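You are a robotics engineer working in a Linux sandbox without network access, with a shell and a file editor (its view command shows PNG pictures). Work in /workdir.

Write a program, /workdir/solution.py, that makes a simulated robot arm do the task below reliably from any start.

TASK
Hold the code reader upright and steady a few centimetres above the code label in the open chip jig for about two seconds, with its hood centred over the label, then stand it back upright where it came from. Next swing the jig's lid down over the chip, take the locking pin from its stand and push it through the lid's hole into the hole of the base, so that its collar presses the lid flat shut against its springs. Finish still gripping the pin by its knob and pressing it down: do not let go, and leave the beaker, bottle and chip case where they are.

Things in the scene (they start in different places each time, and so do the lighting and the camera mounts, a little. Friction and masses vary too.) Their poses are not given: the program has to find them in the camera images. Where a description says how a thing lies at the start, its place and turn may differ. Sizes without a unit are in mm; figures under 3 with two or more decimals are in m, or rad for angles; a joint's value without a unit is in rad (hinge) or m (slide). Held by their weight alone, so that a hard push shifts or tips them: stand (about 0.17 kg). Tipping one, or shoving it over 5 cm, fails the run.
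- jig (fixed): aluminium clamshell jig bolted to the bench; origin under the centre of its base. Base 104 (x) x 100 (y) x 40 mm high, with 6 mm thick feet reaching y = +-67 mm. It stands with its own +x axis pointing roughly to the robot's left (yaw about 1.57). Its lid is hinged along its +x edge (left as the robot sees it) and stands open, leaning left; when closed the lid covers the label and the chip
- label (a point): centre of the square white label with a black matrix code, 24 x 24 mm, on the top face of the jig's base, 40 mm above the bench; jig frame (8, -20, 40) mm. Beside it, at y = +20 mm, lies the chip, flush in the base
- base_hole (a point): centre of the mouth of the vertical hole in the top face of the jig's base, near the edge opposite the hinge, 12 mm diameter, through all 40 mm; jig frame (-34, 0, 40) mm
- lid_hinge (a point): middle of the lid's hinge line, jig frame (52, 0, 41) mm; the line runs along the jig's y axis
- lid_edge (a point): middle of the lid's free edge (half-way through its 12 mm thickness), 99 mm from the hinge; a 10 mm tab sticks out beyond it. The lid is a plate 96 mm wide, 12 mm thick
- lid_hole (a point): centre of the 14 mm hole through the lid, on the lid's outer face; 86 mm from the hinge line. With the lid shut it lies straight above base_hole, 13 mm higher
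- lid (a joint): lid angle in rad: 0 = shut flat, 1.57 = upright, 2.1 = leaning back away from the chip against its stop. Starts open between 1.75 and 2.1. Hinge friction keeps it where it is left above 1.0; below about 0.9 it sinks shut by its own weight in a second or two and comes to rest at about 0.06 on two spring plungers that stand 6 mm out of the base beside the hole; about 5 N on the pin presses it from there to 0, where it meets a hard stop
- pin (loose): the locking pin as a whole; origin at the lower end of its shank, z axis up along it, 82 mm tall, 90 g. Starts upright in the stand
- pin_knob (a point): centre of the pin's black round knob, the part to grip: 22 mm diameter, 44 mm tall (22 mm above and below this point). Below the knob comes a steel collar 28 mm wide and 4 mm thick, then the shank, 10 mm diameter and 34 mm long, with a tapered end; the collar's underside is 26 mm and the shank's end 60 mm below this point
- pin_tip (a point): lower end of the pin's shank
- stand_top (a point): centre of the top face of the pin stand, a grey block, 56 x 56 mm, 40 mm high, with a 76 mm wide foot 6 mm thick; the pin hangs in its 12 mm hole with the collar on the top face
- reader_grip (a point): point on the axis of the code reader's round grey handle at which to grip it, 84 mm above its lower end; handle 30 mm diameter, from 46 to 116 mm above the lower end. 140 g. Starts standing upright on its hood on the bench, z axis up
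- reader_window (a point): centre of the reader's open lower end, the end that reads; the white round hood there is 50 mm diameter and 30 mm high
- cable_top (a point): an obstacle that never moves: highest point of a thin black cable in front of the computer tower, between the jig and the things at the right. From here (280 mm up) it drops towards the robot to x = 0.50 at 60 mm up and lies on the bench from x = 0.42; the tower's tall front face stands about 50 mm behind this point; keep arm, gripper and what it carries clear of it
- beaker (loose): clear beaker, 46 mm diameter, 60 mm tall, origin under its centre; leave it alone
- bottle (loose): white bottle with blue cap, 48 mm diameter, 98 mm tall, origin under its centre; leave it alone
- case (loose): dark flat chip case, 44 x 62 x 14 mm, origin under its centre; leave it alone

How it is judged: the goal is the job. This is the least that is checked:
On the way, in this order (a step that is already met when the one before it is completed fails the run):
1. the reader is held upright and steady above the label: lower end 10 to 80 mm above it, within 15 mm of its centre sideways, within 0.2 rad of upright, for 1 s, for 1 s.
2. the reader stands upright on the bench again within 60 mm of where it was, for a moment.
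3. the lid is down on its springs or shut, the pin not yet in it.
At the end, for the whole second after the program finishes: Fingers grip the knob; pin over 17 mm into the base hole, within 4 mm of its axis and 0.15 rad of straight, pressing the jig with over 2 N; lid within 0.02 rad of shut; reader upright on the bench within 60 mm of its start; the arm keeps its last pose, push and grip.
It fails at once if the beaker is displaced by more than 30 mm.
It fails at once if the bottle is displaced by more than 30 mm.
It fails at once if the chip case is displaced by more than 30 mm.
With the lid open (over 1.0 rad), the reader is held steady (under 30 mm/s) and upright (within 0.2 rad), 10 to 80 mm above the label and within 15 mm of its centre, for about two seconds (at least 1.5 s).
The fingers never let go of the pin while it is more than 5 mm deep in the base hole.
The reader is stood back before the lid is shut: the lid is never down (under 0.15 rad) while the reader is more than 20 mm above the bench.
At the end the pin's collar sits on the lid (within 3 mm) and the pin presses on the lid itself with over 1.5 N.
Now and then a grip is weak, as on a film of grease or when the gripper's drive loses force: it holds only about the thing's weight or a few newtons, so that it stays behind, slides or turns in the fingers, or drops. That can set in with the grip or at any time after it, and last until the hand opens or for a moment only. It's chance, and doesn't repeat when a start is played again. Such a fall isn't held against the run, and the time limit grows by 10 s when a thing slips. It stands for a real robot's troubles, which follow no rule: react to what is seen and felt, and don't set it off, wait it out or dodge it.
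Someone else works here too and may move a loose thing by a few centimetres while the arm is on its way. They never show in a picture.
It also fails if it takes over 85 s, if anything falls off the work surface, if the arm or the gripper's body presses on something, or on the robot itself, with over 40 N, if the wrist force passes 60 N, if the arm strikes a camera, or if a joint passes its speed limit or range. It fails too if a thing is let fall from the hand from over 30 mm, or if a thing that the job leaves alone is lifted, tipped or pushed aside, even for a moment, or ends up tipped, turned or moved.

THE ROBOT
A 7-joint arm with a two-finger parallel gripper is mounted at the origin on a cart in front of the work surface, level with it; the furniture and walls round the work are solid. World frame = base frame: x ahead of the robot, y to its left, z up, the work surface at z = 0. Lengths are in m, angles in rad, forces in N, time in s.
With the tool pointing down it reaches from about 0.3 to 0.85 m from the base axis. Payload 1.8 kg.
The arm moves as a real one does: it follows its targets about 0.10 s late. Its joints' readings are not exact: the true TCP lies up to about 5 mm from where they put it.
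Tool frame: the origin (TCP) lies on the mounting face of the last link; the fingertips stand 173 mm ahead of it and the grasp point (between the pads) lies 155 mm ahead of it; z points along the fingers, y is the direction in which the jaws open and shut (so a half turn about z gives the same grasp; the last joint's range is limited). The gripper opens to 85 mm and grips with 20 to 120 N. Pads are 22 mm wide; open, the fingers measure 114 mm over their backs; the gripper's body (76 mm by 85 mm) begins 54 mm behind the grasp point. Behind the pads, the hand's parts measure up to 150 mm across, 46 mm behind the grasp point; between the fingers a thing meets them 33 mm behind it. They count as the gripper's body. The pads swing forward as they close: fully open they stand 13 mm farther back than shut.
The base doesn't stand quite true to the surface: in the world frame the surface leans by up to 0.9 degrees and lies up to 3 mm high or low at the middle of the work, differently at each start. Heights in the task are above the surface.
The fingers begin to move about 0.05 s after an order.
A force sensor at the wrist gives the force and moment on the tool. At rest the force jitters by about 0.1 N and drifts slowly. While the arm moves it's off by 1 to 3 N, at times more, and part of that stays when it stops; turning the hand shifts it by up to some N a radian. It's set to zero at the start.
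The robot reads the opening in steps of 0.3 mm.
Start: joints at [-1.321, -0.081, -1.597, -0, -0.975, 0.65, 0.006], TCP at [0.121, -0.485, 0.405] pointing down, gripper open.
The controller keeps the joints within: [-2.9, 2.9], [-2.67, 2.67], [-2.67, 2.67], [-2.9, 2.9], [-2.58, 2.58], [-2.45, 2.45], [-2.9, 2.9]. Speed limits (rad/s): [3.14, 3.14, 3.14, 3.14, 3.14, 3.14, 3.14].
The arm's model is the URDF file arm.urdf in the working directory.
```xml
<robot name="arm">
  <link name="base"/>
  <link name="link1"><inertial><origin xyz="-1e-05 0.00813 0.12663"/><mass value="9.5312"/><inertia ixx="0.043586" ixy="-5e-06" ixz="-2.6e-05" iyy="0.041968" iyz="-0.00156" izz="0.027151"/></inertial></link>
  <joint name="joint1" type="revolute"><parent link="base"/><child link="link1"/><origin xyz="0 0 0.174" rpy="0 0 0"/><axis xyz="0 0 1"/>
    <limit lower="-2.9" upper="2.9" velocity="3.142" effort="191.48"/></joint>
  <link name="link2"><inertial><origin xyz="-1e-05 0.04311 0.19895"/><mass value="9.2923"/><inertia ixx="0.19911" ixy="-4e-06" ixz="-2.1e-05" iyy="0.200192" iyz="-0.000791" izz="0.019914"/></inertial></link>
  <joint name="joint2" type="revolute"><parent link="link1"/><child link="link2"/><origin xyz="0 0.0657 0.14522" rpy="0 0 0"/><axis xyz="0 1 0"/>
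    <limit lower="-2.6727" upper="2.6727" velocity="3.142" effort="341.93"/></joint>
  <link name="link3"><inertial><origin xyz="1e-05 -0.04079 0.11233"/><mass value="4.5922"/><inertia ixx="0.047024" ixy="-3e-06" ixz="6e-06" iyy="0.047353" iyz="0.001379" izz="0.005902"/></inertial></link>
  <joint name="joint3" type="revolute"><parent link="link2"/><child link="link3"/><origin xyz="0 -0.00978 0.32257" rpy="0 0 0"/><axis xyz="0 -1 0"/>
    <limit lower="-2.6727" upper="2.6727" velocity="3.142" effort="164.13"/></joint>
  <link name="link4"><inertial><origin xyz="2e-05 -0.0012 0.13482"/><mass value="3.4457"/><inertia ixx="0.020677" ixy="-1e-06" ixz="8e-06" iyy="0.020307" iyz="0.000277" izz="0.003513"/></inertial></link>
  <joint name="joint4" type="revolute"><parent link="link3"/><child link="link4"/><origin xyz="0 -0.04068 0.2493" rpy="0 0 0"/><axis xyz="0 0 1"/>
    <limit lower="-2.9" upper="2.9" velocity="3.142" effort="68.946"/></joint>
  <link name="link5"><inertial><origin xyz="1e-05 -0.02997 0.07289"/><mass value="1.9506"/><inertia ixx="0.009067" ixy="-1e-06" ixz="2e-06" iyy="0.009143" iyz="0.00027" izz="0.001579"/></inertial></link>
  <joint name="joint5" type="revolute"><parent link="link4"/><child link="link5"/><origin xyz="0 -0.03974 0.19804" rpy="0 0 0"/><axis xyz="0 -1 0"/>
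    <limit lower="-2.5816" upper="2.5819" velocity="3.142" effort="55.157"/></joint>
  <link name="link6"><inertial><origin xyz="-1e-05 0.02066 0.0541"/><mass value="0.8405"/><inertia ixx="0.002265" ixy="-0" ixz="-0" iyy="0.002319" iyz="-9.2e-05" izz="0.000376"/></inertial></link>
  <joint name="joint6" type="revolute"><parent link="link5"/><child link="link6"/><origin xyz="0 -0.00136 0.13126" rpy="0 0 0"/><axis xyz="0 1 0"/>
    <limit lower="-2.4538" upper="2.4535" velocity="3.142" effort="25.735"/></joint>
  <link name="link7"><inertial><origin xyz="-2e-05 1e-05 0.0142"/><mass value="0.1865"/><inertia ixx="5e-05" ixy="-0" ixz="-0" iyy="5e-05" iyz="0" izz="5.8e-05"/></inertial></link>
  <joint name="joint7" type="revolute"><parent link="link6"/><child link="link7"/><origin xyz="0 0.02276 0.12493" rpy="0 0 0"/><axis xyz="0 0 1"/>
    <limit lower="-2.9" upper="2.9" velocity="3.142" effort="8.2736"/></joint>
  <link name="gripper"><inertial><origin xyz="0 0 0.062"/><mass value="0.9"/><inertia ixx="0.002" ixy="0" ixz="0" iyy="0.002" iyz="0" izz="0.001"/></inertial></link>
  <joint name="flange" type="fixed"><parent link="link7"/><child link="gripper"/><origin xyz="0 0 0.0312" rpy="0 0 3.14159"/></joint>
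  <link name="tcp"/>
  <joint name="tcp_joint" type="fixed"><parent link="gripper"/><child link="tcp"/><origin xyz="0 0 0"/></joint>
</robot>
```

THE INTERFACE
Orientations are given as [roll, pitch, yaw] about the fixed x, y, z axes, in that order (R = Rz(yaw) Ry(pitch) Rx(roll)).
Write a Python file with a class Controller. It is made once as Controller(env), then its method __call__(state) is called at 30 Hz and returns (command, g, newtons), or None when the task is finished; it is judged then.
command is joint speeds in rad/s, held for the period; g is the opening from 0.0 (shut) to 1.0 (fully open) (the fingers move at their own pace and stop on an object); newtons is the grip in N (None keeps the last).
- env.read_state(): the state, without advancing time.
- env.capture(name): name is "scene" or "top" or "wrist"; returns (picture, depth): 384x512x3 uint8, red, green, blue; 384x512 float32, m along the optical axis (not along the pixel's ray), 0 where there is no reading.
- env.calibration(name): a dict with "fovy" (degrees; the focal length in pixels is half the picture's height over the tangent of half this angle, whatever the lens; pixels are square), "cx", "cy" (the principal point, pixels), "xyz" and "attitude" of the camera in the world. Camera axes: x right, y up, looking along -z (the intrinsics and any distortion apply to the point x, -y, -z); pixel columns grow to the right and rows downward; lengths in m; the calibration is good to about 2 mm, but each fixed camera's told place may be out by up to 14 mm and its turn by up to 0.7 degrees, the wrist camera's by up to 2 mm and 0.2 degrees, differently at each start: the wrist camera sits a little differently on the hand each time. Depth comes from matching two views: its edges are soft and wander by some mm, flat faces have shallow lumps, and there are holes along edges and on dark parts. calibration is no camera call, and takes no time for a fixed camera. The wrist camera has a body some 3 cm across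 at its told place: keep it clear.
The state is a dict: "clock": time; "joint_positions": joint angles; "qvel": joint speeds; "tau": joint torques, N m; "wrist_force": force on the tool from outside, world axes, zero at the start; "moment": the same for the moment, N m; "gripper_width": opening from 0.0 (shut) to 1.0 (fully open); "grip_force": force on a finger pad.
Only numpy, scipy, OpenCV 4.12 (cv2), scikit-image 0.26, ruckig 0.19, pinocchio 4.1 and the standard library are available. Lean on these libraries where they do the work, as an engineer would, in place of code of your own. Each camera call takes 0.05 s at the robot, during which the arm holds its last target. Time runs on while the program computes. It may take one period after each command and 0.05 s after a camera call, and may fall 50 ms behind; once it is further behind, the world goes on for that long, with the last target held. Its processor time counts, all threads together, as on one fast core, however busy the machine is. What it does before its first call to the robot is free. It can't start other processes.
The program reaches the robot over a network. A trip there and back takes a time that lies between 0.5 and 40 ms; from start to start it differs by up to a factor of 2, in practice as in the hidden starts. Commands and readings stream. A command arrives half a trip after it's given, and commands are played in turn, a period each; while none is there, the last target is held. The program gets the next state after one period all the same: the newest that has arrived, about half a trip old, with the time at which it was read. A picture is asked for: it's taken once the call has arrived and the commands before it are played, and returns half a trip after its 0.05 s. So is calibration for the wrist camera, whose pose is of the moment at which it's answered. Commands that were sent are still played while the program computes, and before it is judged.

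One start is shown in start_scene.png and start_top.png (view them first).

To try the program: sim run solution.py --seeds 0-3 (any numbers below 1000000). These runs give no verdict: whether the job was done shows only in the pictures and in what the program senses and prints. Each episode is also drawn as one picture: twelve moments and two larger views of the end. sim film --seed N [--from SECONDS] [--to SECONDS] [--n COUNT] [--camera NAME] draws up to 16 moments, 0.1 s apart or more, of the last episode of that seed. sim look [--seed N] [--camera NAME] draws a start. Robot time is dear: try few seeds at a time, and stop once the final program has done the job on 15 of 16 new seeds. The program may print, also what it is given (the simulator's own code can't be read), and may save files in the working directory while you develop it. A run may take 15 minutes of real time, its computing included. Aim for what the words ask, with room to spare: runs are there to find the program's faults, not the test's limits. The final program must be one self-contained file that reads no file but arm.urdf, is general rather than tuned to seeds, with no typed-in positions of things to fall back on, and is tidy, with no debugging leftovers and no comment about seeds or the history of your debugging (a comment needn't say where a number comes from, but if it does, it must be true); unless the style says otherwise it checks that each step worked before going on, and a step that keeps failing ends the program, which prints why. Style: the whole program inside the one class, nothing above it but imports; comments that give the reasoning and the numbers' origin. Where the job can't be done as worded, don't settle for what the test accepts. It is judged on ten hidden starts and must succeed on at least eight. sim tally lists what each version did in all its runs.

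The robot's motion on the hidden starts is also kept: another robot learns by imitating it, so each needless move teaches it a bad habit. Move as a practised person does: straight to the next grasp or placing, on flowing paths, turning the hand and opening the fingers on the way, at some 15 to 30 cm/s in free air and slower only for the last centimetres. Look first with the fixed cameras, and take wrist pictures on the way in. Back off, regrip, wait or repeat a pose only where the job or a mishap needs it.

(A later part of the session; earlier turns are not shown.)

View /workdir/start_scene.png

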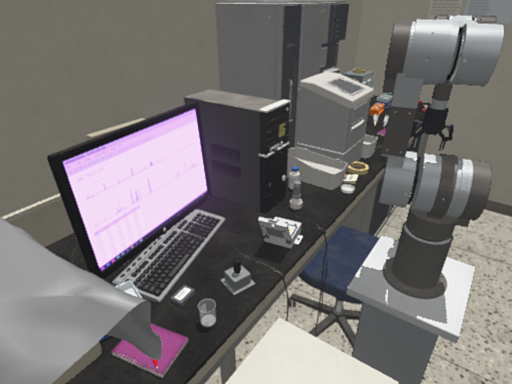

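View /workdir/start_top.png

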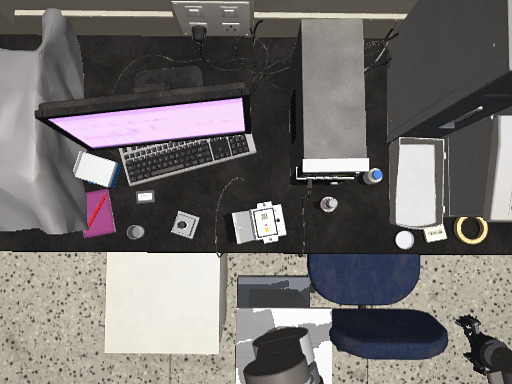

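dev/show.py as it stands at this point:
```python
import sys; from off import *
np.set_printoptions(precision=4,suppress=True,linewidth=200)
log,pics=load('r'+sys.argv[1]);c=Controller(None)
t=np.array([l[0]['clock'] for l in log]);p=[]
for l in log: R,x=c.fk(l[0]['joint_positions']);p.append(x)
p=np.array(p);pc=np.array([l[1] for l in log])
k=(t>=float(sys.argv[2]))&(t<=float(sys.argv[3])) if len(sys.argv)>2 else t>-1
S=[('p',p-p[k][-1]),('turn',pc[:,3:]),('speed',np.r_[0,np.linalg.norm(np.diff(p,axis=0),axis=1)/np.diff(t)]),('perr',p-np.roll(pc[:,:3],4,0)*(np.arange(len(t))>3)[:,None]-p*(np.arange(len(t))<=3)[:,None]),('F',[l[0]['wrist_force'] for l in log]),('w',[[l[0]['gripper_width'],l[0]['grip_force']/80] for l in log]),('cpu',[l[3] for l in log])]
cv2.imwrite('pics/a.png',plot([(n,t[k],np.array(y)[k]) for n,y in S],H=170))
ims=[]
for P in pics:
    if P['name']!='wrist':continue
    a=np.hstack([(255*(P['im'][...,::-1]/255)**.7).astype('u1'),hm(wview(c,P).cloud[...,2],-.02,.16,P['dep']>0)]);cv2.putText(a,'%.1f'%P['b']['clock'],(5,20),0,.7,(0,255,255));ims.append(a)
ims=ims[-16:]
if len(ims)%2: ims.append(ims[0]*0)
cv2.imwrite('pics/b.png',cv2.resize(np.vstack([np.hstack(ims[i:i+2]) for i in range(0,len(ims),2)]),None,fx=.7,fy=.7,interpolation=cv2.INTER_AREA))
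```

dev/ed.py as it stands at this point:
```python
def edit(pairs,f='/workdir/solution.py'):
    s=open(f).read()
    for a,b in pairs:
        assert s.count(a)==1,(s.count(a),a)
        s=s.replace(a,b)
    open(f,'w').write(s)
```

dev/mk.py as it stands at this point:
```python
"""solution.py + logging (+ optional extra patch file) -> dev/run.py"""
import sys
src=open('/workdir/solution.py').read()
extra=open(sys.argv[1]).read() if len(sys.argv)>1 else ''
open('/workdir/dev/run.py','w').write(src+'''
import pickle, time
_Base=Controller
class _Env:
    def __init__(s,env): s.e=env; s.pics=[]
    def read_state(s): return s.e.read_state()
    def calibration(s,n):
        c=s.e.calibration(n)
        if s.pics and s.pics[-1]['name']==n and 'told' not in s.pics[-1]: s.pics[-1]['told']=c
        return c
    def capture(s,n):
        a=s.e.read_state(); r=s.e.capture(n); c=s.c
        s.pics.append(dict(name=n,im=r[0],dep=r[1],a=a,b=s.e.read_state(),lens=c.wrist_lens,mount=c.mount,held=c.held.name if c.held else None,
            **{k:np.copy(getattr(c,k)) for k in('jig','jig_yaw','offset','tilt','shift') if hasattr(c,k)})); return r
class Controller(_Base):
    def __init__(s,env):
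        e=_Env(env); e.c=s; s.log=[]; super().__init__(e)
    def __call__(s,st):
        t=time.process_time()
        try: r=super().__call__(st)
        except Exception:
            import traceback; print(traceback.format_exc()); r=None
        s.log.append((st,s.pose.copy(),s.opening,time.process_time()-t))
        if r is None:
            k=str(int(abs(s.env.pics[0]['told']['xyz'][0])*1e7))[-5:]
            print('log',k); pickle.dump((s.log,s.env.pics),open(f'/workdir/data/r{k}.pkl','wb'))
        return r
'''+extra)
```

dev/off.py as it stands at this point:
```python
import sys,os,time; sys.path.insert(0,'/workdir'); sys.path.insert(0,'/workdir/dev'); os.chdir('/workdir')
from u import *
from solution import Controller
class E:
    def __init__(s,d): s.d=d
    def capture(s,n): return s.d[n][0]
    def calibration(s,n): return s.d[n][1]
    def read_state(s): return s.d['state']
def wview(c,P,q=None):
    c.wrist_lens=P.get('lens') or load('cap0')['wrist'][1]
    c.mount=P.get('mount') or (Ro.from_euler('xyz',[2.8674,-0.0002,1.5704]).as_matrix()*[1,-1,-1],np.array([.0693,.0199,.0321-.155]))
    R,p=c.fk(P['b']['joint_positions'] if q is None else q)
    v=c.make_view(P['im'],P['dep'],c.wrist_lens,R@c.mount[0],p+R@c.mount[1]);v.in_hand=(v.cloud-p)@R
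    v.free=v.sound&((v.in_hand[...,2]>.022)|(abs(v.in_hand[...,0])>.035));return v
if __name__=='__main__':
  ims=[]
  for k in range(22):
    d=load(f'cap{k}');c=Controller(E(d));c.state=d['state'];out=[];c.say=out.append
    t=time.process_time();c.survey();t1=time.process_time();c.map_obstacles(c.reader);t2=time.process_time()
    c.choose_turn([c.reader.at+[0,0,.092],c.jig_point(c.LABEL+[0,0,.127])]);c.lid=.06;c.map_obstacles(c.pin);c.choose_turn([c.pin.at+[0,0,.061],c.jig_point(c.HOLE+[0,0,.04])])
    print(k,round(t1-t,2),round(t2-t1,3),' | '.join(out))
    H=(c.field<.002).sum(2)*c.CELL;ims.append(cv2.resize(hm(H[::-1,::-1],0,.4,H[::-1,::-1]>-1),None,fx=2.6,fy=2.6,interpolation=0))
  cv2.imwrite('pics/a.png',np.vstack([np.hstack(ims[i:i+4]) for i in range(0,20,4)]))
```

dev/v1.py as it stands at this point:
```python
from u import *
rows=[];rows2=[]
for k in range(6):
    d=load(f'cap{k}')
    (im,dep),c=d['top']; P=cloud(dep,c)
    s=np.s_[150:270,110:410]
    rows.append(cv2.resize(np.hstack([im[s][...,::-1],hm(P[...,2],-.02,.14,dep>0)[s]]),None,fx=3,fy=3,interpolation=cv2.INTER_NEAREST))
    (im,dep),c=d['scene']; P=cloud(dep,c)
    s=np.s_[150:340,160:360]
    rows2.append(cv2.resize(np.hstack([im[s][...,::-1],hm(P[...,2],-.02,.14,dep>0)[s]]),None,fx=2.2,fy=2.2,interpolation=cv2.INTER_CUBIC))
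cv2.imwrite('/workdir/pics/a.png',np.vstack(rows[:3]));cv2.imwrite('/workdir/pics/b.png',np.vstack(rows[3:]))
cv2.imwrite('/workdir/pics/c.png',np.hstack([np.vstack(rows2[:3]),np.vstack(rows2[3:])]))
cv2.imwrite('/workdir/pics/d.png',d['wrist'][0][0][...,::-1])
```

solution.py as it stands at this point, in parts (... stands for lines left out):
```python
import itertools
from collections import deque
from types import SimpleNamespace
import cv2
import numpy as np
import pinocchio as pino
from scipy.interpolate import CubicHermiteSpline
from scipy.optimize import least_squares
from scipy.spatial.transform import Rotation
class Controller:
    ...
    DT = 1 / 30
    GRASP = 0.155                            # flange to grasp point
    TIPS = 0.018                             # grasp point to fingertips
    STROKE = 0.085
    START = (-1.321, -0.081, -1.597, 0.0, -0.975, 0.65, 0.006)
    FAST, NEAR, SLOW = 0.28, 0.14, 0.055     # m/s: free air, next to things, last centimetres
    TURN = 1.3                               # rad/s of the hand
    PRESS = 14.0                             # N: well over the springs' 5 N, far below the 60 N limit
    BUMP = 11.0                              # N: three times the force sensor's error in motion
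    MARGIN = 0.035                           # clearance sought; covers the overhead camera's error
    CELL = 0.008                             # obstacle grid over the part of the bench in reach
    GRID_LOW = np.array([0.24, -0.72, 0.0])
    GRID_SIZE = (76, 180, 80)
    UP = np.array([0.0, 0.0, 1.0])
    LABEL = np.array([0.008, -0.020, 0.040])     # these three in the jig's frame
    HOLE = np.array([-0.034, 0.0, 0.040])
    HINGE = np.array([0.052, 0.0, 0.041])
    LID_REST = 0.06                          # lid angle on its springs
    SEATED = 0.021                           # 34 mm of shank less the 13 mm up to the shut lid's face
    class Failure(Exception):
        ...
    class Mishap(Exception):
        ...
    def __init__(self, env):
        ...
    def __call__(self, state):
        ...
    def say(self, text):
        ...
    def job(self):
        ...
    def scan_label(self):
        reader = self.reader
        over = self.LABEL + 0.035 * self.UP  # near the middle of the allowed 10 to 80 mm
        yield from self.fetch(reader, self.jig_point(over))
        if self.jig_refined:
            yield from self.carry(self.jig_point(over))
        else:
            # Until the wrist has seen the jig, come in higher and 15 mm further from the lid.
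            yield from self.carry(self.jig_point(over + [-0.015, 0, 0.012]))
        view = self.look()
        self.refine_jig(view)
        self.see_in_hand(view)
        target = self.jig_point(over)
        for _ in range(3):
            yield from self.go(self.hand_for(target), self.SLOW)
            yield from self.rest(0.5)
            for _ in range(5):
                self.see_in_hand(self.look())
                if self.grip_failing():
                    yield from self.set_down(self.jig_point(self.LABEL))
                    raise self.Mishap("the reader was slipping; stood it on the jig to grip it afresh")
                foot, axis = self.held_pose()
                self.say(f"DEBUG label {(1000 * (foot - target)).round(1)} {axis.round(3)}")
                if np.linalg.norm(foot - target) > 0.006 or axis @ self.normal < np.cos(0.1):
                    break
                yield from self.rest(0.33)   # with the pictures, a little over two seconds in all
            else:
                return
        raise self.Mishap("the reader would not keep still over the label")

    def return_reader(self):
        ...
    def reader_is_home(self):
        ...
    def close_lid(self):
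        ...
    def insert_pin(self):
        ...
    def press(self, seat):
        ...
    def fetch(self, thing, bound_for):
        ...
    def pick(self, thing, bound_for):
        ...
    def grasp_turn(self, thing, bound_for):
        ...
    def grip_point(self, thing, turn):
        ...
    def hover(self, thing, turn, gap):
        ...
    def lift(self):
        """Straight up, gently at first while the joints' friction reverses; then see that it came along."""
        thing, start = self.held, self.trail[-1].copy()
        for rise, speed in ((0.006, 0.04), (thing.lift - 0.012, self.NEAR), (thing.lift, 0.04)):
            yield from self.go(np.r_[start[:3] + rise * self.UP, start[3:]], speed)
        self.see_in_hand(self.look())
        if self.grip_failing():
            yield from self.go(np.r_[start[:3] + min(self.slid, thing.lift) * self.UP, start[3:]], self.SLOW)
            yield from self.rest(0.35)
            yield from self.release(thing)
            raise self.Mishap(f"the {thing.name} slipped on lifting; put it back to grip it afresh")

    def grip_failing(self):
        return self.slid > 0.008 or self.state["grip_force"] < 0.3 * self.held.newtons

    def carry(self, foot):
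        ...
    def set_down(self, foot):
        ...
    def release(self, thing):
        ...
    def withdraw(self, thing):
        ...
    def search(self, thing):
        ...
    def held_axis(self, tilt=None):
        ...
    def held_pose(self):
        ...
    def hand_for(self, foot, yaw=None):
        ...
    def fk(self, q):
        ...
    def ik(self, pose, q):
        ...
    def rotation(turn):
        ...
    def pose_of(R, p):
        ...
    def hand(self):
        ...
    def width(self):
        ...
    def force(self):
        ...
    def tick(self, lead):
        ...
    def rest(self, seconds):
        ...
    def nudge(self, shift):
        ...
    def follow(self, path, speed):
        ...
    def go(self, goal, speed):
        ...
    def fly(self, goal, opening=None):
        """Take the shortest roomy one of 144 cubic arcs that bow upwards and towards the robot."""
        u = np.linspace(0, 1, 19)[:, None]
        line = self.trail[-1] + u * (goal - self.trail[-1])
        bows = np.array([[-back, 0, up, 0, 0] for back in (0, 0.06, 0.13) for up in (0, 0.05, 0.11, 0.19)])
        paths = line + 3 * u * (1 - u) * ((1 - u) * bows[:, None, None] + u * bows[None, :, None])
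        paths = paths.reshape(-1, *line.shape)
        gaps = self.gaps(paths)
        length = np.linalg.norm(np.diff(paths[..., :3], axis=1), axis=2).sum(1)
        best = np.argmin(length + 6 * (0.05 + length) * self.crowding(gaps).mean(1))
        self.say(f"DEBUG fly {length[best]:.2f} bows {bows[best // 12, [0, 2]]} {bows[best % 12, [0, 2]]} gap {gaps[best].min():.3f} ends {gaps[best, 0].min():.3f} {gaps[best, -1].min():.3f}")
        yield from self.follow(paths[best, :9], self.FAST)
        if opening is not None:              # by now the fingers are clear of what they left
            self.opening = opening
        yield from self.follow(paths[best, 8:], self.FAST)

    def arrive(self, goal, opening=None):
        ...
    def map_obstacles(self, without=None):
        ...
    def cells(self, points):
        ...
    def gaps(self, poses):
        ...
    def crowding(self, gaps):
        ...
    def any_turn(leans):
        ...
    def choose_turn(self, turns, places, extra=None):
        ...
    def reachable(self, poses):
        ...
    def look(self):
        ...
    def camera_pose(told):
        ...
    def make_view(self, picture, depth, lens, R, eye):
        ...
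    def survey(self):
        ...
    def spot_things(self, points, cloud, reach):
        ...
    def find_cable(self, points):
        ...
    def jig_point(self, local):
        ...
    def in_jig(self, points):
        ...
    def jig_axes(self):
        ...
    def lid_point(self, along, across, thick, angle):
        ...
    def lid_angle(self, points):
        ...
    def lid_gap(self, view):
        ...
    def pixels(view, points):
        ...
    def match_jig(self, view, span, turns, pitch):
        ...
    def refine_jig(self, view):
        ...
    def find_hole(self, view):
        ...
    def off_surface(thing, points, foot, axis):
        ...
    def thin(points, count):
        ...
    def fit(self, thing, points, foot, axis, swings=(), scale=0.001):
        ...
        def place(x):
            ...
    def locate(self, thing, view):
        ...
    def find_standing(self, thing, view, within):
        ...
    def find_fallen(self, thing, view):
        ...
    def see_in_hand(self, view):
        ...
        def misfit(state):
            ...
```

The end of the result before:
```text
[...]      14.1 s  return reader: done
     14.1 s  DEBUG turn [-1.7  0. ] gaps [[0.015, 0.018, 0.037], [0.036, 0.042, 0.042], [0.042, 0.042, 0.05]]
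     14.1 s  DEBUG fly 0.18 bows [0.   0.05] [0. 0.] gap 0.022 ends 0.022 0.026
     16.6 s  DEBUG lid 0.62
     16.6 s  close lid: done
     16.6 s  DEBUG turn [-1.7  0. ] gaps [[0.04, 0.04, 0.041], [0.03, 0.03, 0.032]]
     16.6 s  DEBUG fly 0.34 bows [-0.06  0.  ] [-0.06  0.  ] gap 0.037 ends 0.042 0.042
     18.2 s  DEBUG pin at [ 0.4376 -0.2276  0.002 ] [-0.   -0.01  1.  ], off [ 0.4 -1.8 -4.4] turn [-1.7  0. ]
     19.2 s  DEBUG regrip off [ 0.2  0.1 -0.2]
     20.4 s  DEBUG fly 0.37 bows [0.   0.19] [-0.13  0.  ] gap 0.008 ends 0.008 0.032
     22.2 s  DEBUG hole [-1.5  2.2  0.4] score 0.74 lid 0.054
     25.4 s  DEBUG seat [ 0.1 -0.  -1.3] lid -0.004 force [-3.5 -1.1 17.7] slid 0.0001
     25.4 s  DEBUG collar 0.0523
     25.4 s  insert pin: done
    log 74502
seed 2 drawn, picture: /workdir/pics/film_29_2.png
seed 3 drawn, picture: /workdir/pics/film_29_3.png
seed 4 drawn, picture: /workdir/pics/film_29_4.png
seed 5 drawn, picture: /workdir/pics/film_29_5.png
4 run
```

```bash
cd /workdir; grep -A2 -B2 "slipped" dev/out.txt; python3 dev/show.py 13673 17 28; cp pics/a.png pics/c.png; python3 dev/show.py 31029 17 28
```

View /workdir/pics/c.png

View /workdir/pics/a.png

```text
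     17.8 s  DEBUG regrip off [ 0.4  0.2 -0.4]
     18.9 s  DEBUG in hand [-0.2  0.3 61.2] tilt -0.005 slid 0.0
     20.5 s  insert pin: the pin slipped on lifting; put it back to grip it afresh
     21.2 s  DEBUG regrip off [-0.4  0.   0.2]
     22.4 s  DEBUG in hand [-0.8  0.3 59.3] tilt -0.005 slid 0.0
--
     17.6 s  DEBUG regrip off [ 0.1 -0.7  0.1]
     18.8 s  DEBUG in hand [ 0.8  0.3 60.8] tilt -0.000 slid 0.1
     20.4 s  insert pin: the pin slipped on lifting; put it back to grip it afresh
     21.1 s  DEBUG regrip off [ 0. -0. -0.]
     22.2 s  DEBUG in hand [ 0.1  0.4 59.5] tilt -0.002 slid 0.0
```

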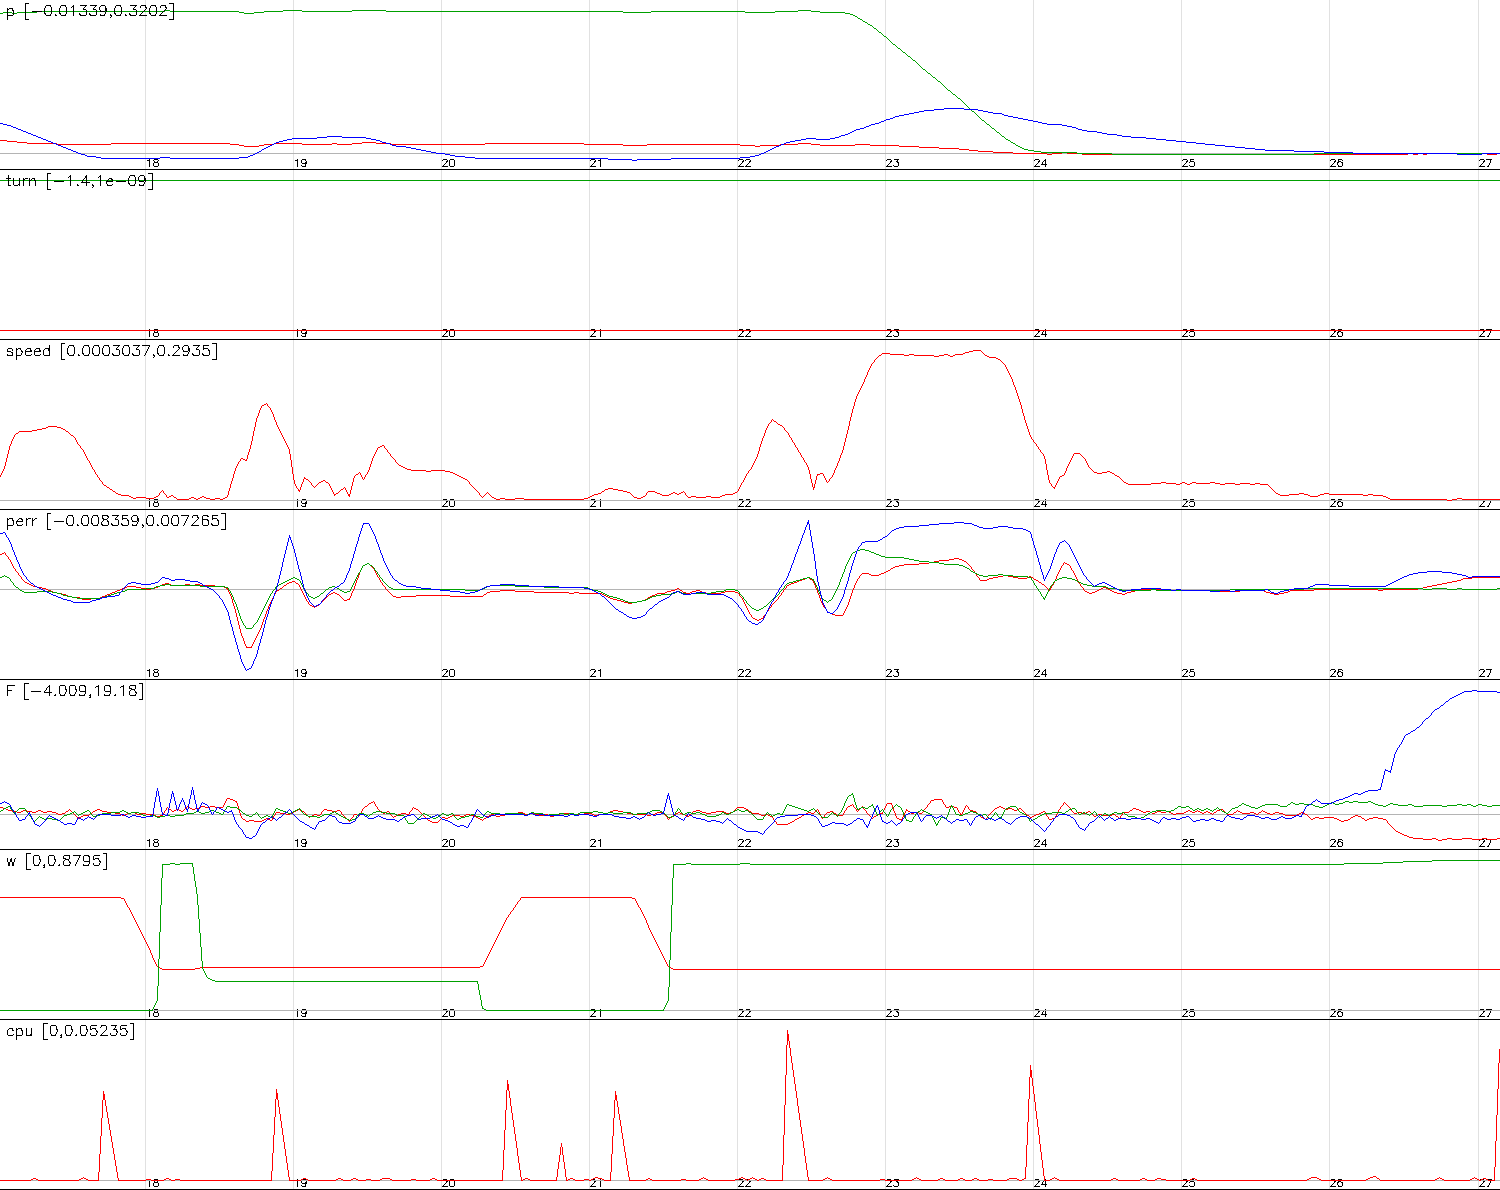

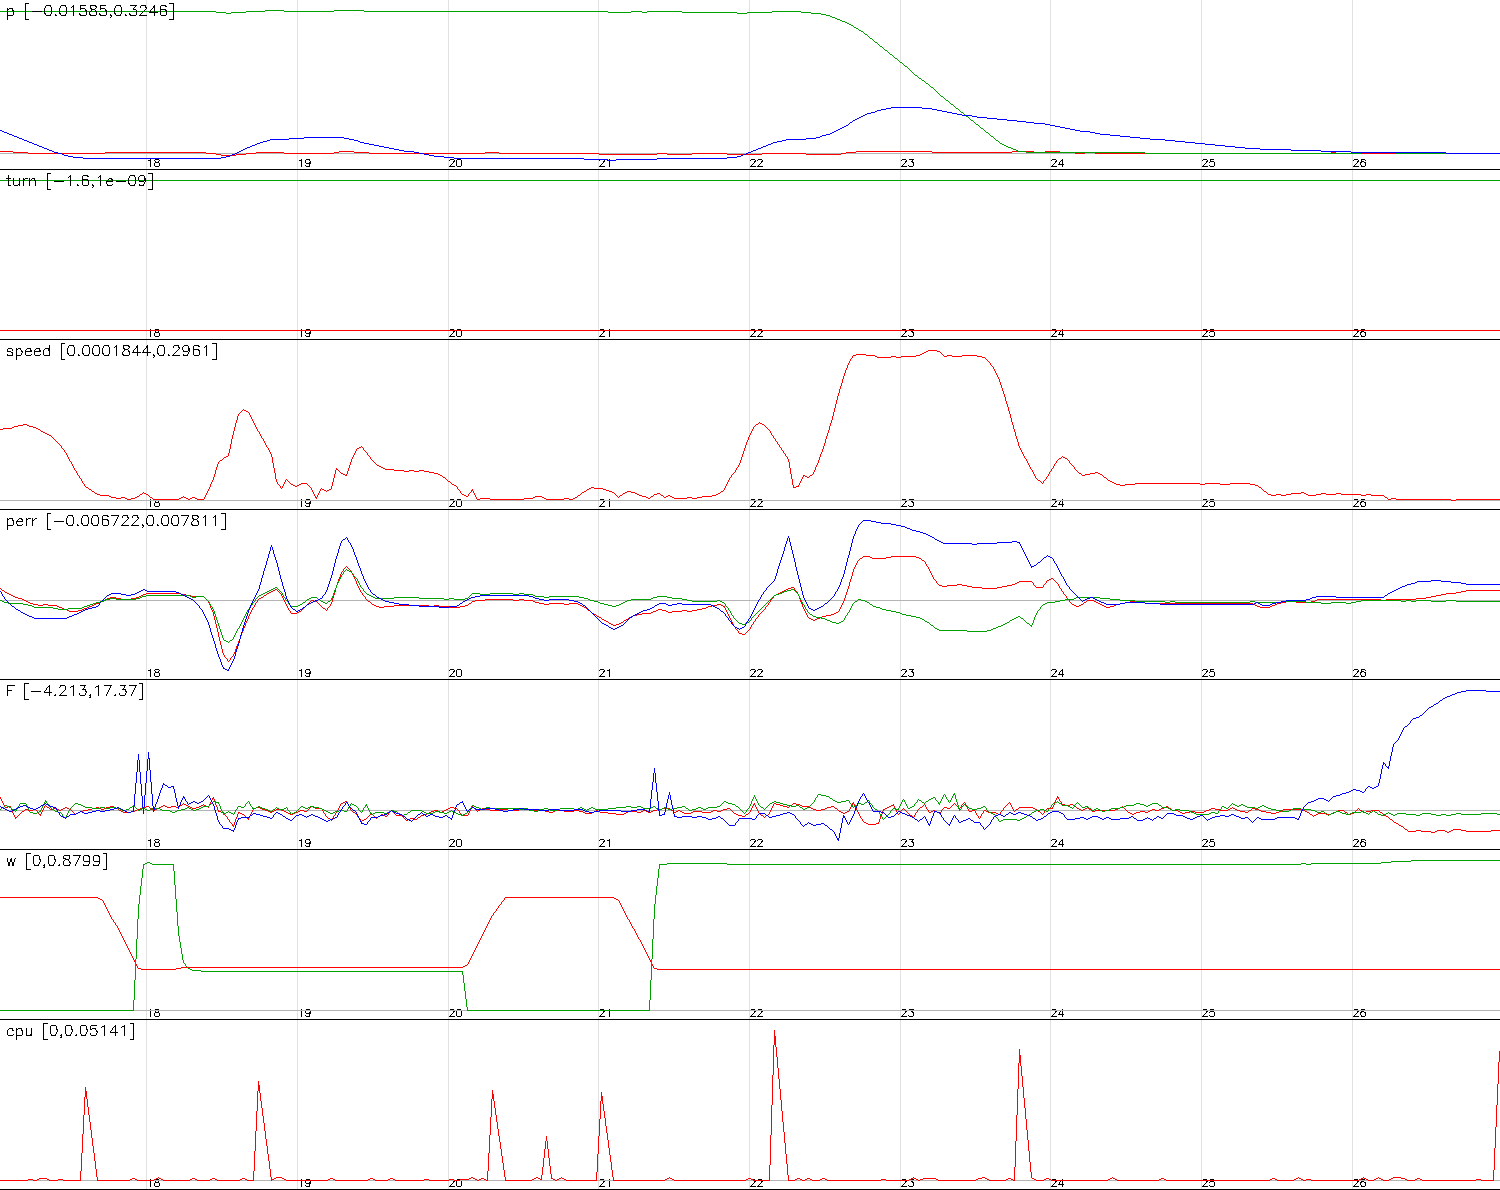

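```bash
cd /workdir; python3 - <<'E'
import sys;sys.path.insert(0,'dev')
from ed import edit
edit([
('''        for rise, speed in ((0.006, 0.04), (thing.lift - 0.012, self.NEAR), (thing.lift, 0.04)):
            yield from self.go(np.r_[start[:3] + rise * self.UP, start[3:]], speed)
        self.see_in_hand(self.look())
        if self.grip_failing():
''','''        for rise, speed in ((0.007, 0.025), (thing.lift - 0.012, 0.11), (thing.lift, 0.045)):
            if not self.grip_failing():
                yield from self.go(np.r_[start[:3] + rise * self.UP, start[3:]], speed)
        self.see_in_hand(self.look())
        if self.grip_failing():
'''),
("the {thing.name} slipped on lifting; put it back to grip it afresh","weak grip on the {thing.name}; put it back to grip it afresh"),
('''< 0.3 * self.held.newtons''','''< 0.5 * self.held.newtons'''),
('''one of 144 cubic arcs that bow upwards and towards the robot.''','''one of 256 cubic arcs that bow upwards and along x.'''),
("for back in (0, 0.06, 0.13)","for back in (0, 0.06, 0.13, -0.09)"),
("bows[best // 12, [0, 2]]} {bows[best % 12","bows[best // 16, [0, 2]]} {bows[best % 16"),
])
E
cat > dev/inj.sh <<'E'
#!/bin/bash
# usage: inj.sh thing t_after_grip ticks extra_opening seeds
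cat > /workdir/dev/patch.py <<F
_Log=Controller
class Controller(_Log):
    t0=None; n=0
    def __call__(s,st):
        r=super().__call__(st)
        if r is None: return r
        if s.t0 is None and s.held and s.held.name=='$1': s.t0=st['clock']; s.w=st['gripper_width']
        if s.t0 is not None and st['clock']>s.t0+$2 and s.n<$3:
            s.n+=1
            if s.n==1: print('INJECT',round(st['clock'],1),s.held_pose()[0].round(3))
            return r[0],s.w+$4,r[2]
        return r
F
cd /workdir; python3 dev/mk.py dev/patch.py; sim run dev/run.py --seeds $5 > dev/out.txt; grep -v "DEBUG label" dev/out.txt | awk '/^seed|peaks|^    log/{print;p=0;next} /INJECT/{p=1} p'
E
chmod +x dev/inj.sh; dev/inj.sh pin 1.5 8 0.15 6-7; dev/inj.sh reader 1.5 8 0.2 8-9
```

```text
seed 6: ran (26.65 s, 0.56 s of it while the program computed)
  peaks (forces smoothed over 0.04 s; joint_speed as a share of its limit): {'wrist_N': 6.23, 'joint_speed': 0.28}
    INJECT 22.6 [ 0.439 -0.163  0.102]
     23.1 s  insert pin: the pin slipped out of the fingers
     24.0 s  DEBUG turn [-1.6  0. ] gaps [[0.04, 0.041, 0.042]]
     24.0 s  DEBUG fly 0.14 bows [-0.06  0.05] [0. 0.] gap 0.031 ends 0.042 0.040
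     25.1 s  found the pin standing at [ 0.566 -0.165  0.006]
     25.1 s  stopped: no turn of the hand fits here
    log 74768
seed 7: ran (23.66 s, 0.38 s of it while the program computed)
  peaks (forces smoothed over 0.04 s; joint_speed as a share of its limit): {'wrist_N': 6.02, 'joint_speed': 0.28}
    INJECT 19.7 [0.437 0.263 0.106]
     20.2 s  insert pin: the pin slipped out of the fingers
     21.1 s  DEBUG turn [-1.6  0. ] gaps [[0.042, 0.042, 0.052]]
     21.1 s  DEBUG fly 0.15 bows [0. 0.] [0. 0.] gap 0.042 ends 0.042 0.042
     22.2 s  found the pin fallen at [0.418 0.157 0.019]
     22.2 s  stopped: no turn of the hand fits here
    log 51643
seed 6 drawn, picture: /workdir/pics/film_31_6.png
seed 7 drawn, picture: /workdir/pics/film_31_7.png
seed 8: ran (14.72 s, 0.55 s of it while the program computed)
  peaks (forces smoothed over 0.04 s; joint_speed as a share of its limit): {'wrist_N': 3.35, 'joint_speed': 0.28}
    INJECT 6.8 [0.489 0.299 0.101]
      7.3 s  scan label: the reader slipped out of the fingers
      8.2 s  DEBUG turn [-1.3  0. ] gaps [[0.042, 0.042, 0.052]]
      8.2 s  DEBUG fly 0.09 bows [0. 0.] [0. 0.] gap 0.042 ends 0.042 0.042
      9.1 s  DEBUG turn [-1.3  0. ] gaps [[0.042, 0.042, 0.052]]
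      9.1 s  DEBUG fly 0.15 bows [0. 0.] [0. 0.] gap 0.042 ends 0.042 0.042
     10.3 s  DEBUG turn [-1.3  0. ] gaps [[0.042, 0.042, 0.052]]
     10.3 s  DEBUG fly 0.30 bows [0. 0.] [0. 0.] gap 0.042 ends 0.042 0.042
     12.1 s  DEBUG turn [-1.3  0. ] gaps [[0.042, 0.042, 0.052]]
     12.1 s  DEBUG fly 0.17 bows [0. 0.] [0. 0.] gap 0.042 ends 0.042 0.042
     13.4 s  stopped: cannot find the reader again
    log 35934
seed 9: ran (10.87 s, 0.47 s of it while the program computed)
  peaks (forces smoothed over 0.04 s; joint_speed as a share of its limit): {'wrist_N': 4.92, 'joint_speed': 0.27}
    INJECT 6.9 [0.475 0.296 0.125]
      7.4 s  scan label: the reader slipped out of the fingers
      8.3 s  DEBUG turn [-1.3  0. ] gaps [[0.042, 0.042, 0.052]]
      8.3 s  DEBUG fly 0.10 bows [0. 0.] [0. 0.] gap 0.042 ends 0.042 0.042
      9.3 s  found the reader fallen at [0.6   0.099 0.006]
      9.3 s  stopped: no turn of the hand fits here
    log 49205
seed 8 drawn, picture: /workdir/pics/film_33_8.png
seed 9 drawn, picture: /workdir/pics/film_33_9.png
```

```bash
cd /workdir; cat > dev/last.py <<'E'
from off import *
c=Controller(None);rows=[]
for k in sys.argv[2:]:
    log,pics=load('r'+k);r=[]
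    for P in pics[-int(sys.argv[1]):]:
        v=wview(c,P);a=np.hstack([(255*(P['im'][...,::-1]/255)**.7).astype('u1'),hm(v.height,-.01,.12,P['dep']>0)]);cv2.putText(a,k+' %.1f'%P['b']['clock'],(5,20),0,.7,(0,255,255));r.append(a)
    rows.append(np.hstack(r))
im=np.vstack(rows);f=min(1,2000/im.shape[1]);cv2.imwrite('pics/a.png',cv2.resize(im,None,fx=f,fy=f,interpolation=cv2.INTER_AREA))
E
python3 dev/last.py 2 74768 51643 35934 49205; python3 -c "
import cv2,numpy as np
cv2.imwrite('pics/b.png',np.vstack([np.hstack([cv2.imread(f'pics/film_{a}.png')[675:,600:] for a in r]) for r in (('31_6','31_7'),('33_8','33_9'))]))"
```

View /workdir/pics/a.png

View /workdir/pics/b.png

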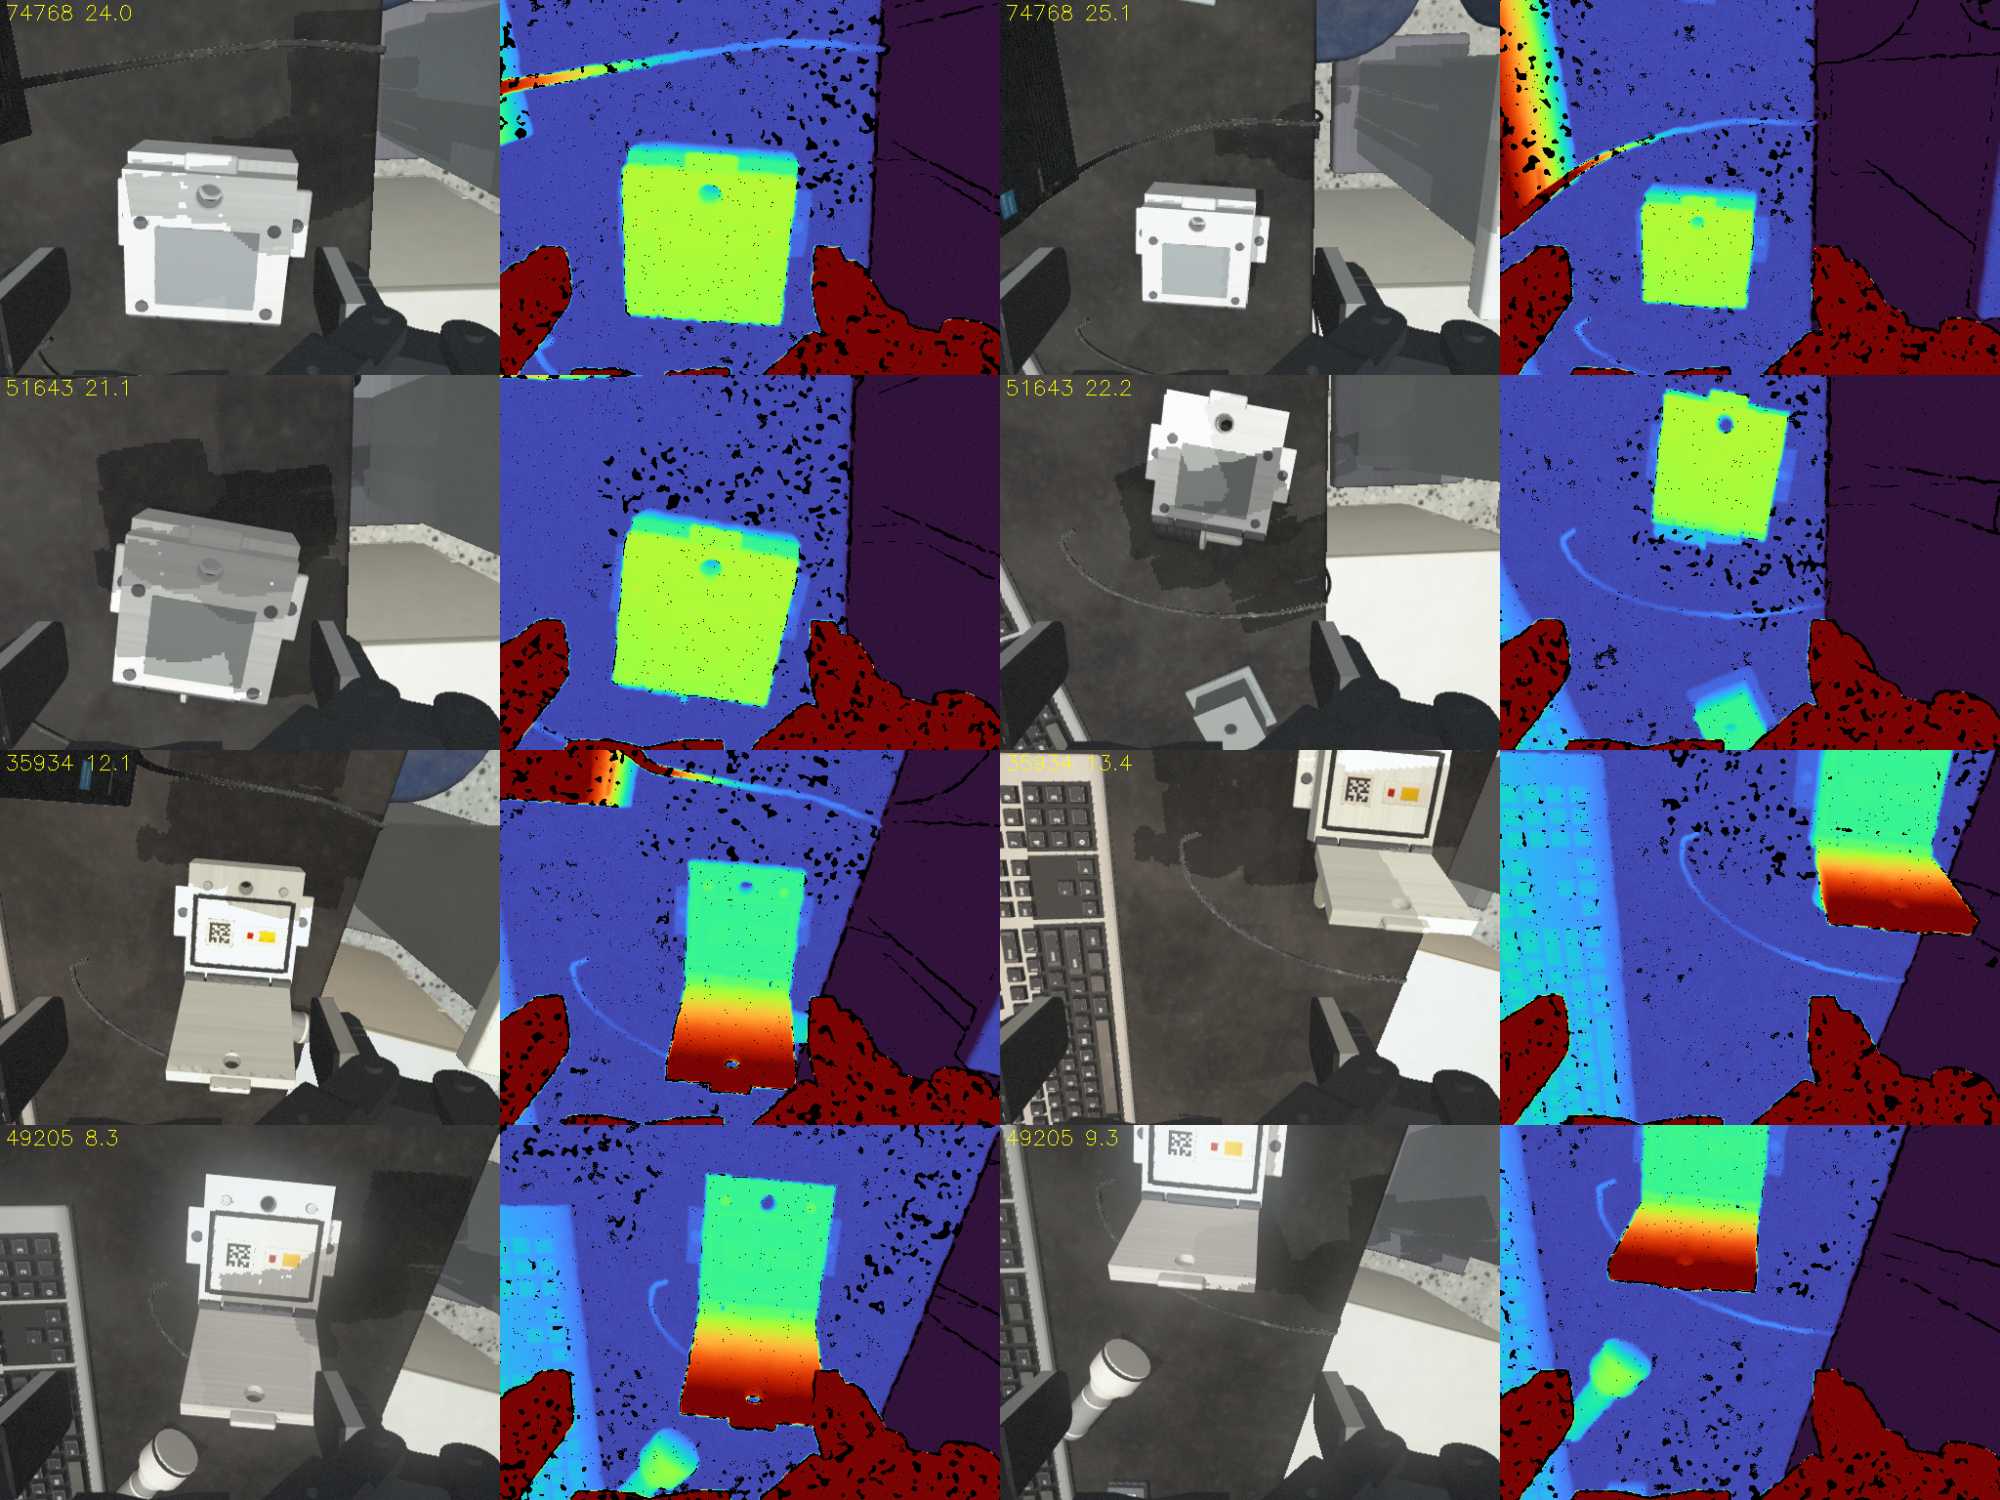

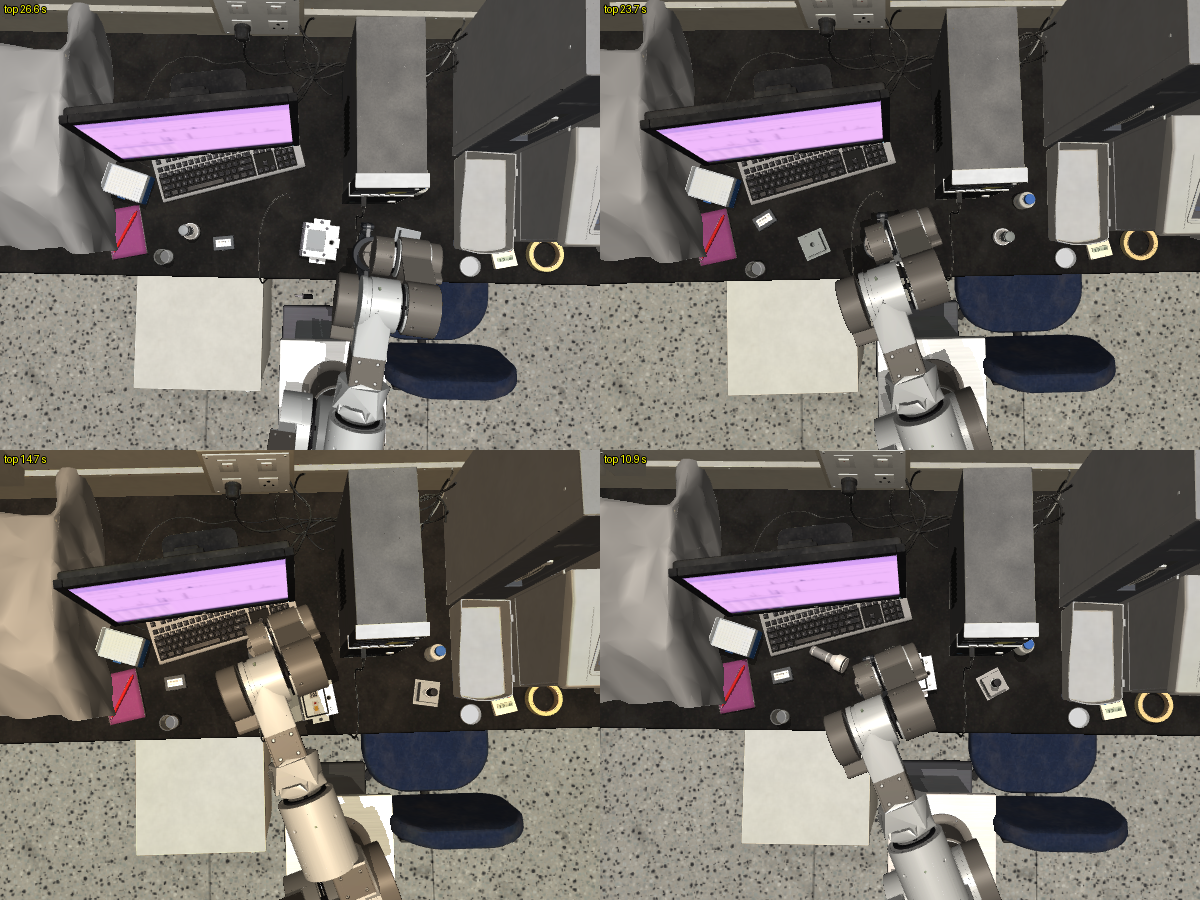

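```bash
cd /workdir; cat > dev/ff.py <<'E'
from off import *
np.set_printoptions(precision=3,suppress=True,linewidth=200)
def setup(k,name,i):
    log,pics=load('r'+k);T=pics[0]
    class E2:
        def capture(s,n): return T['im'],T['dep']
        def calibration(s,n): return T['told'] if n=='top' else load('cap0')['wrist'][1]
        def read_state(s): return load('cap0')['state']
    c=Controller(E2());c.state=log[0][0];c.say=lambda t:0;c.survey();P=pics[i]
    c.shift=P['shift'];c.jig=P['jig'];c.jig_yaw=float(P['jig_yaw']);c.state=P['b'];th=getattr(c,name)
    if name=='pin':c.lid=.06
    c.map_obstacles(th);th.lost=True;return c,th,wview(c,P)
if __name__=='__main__':
  ims=[]
  for k,n,i in(('49205','reader',-1),('49205','reader',-2),('74768','pin',-1),('51643','pin',-1),('35934','reader',-2),('35934','reader',-1)):
    c,th,v=setup(k,n,i);t=time.process_time();th.at=v.eye*[1,1,0]
    print(k,c.find_standing(th,v,.4),c.find_fallen(th,v),time.process_time()-t)
    known = cv2.dilate(c.tops, np.ones((3, 3)))[c.cells(v.cloud)[:2]]
    ims.append(hm(v.height-known,0,.06,v.sound))
  cv2.imwrite('pics/a.png',np.vstack([np.hstack(ims[:3]),np.hstack(ims[3:])]))
E
python3 dev/ff.py
```

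View /workdir/pics/a.png

```text
49205 None (array([0.599, 0.099, 0.006]), array([-0.322,  0.937, -0.135])) 0.23108349900000014
49205 None (array([ 0.638,  0.338, -0.004]), array([-0.717,  0.697, -0.03 ])) 0.2727671249999999
74768 None (array([ 0.567, -0.166,  0.006]), array([0.118, 0.065, 0.991])) 0.23590321099999967
51643 None (array([0.418, 0.156, 0.019]), array([ 0.971, -0.234, -0.049])) 0.07785901000000006
35934 None None 0.10891899199999999
35934 None None 0.013746366000000343
```

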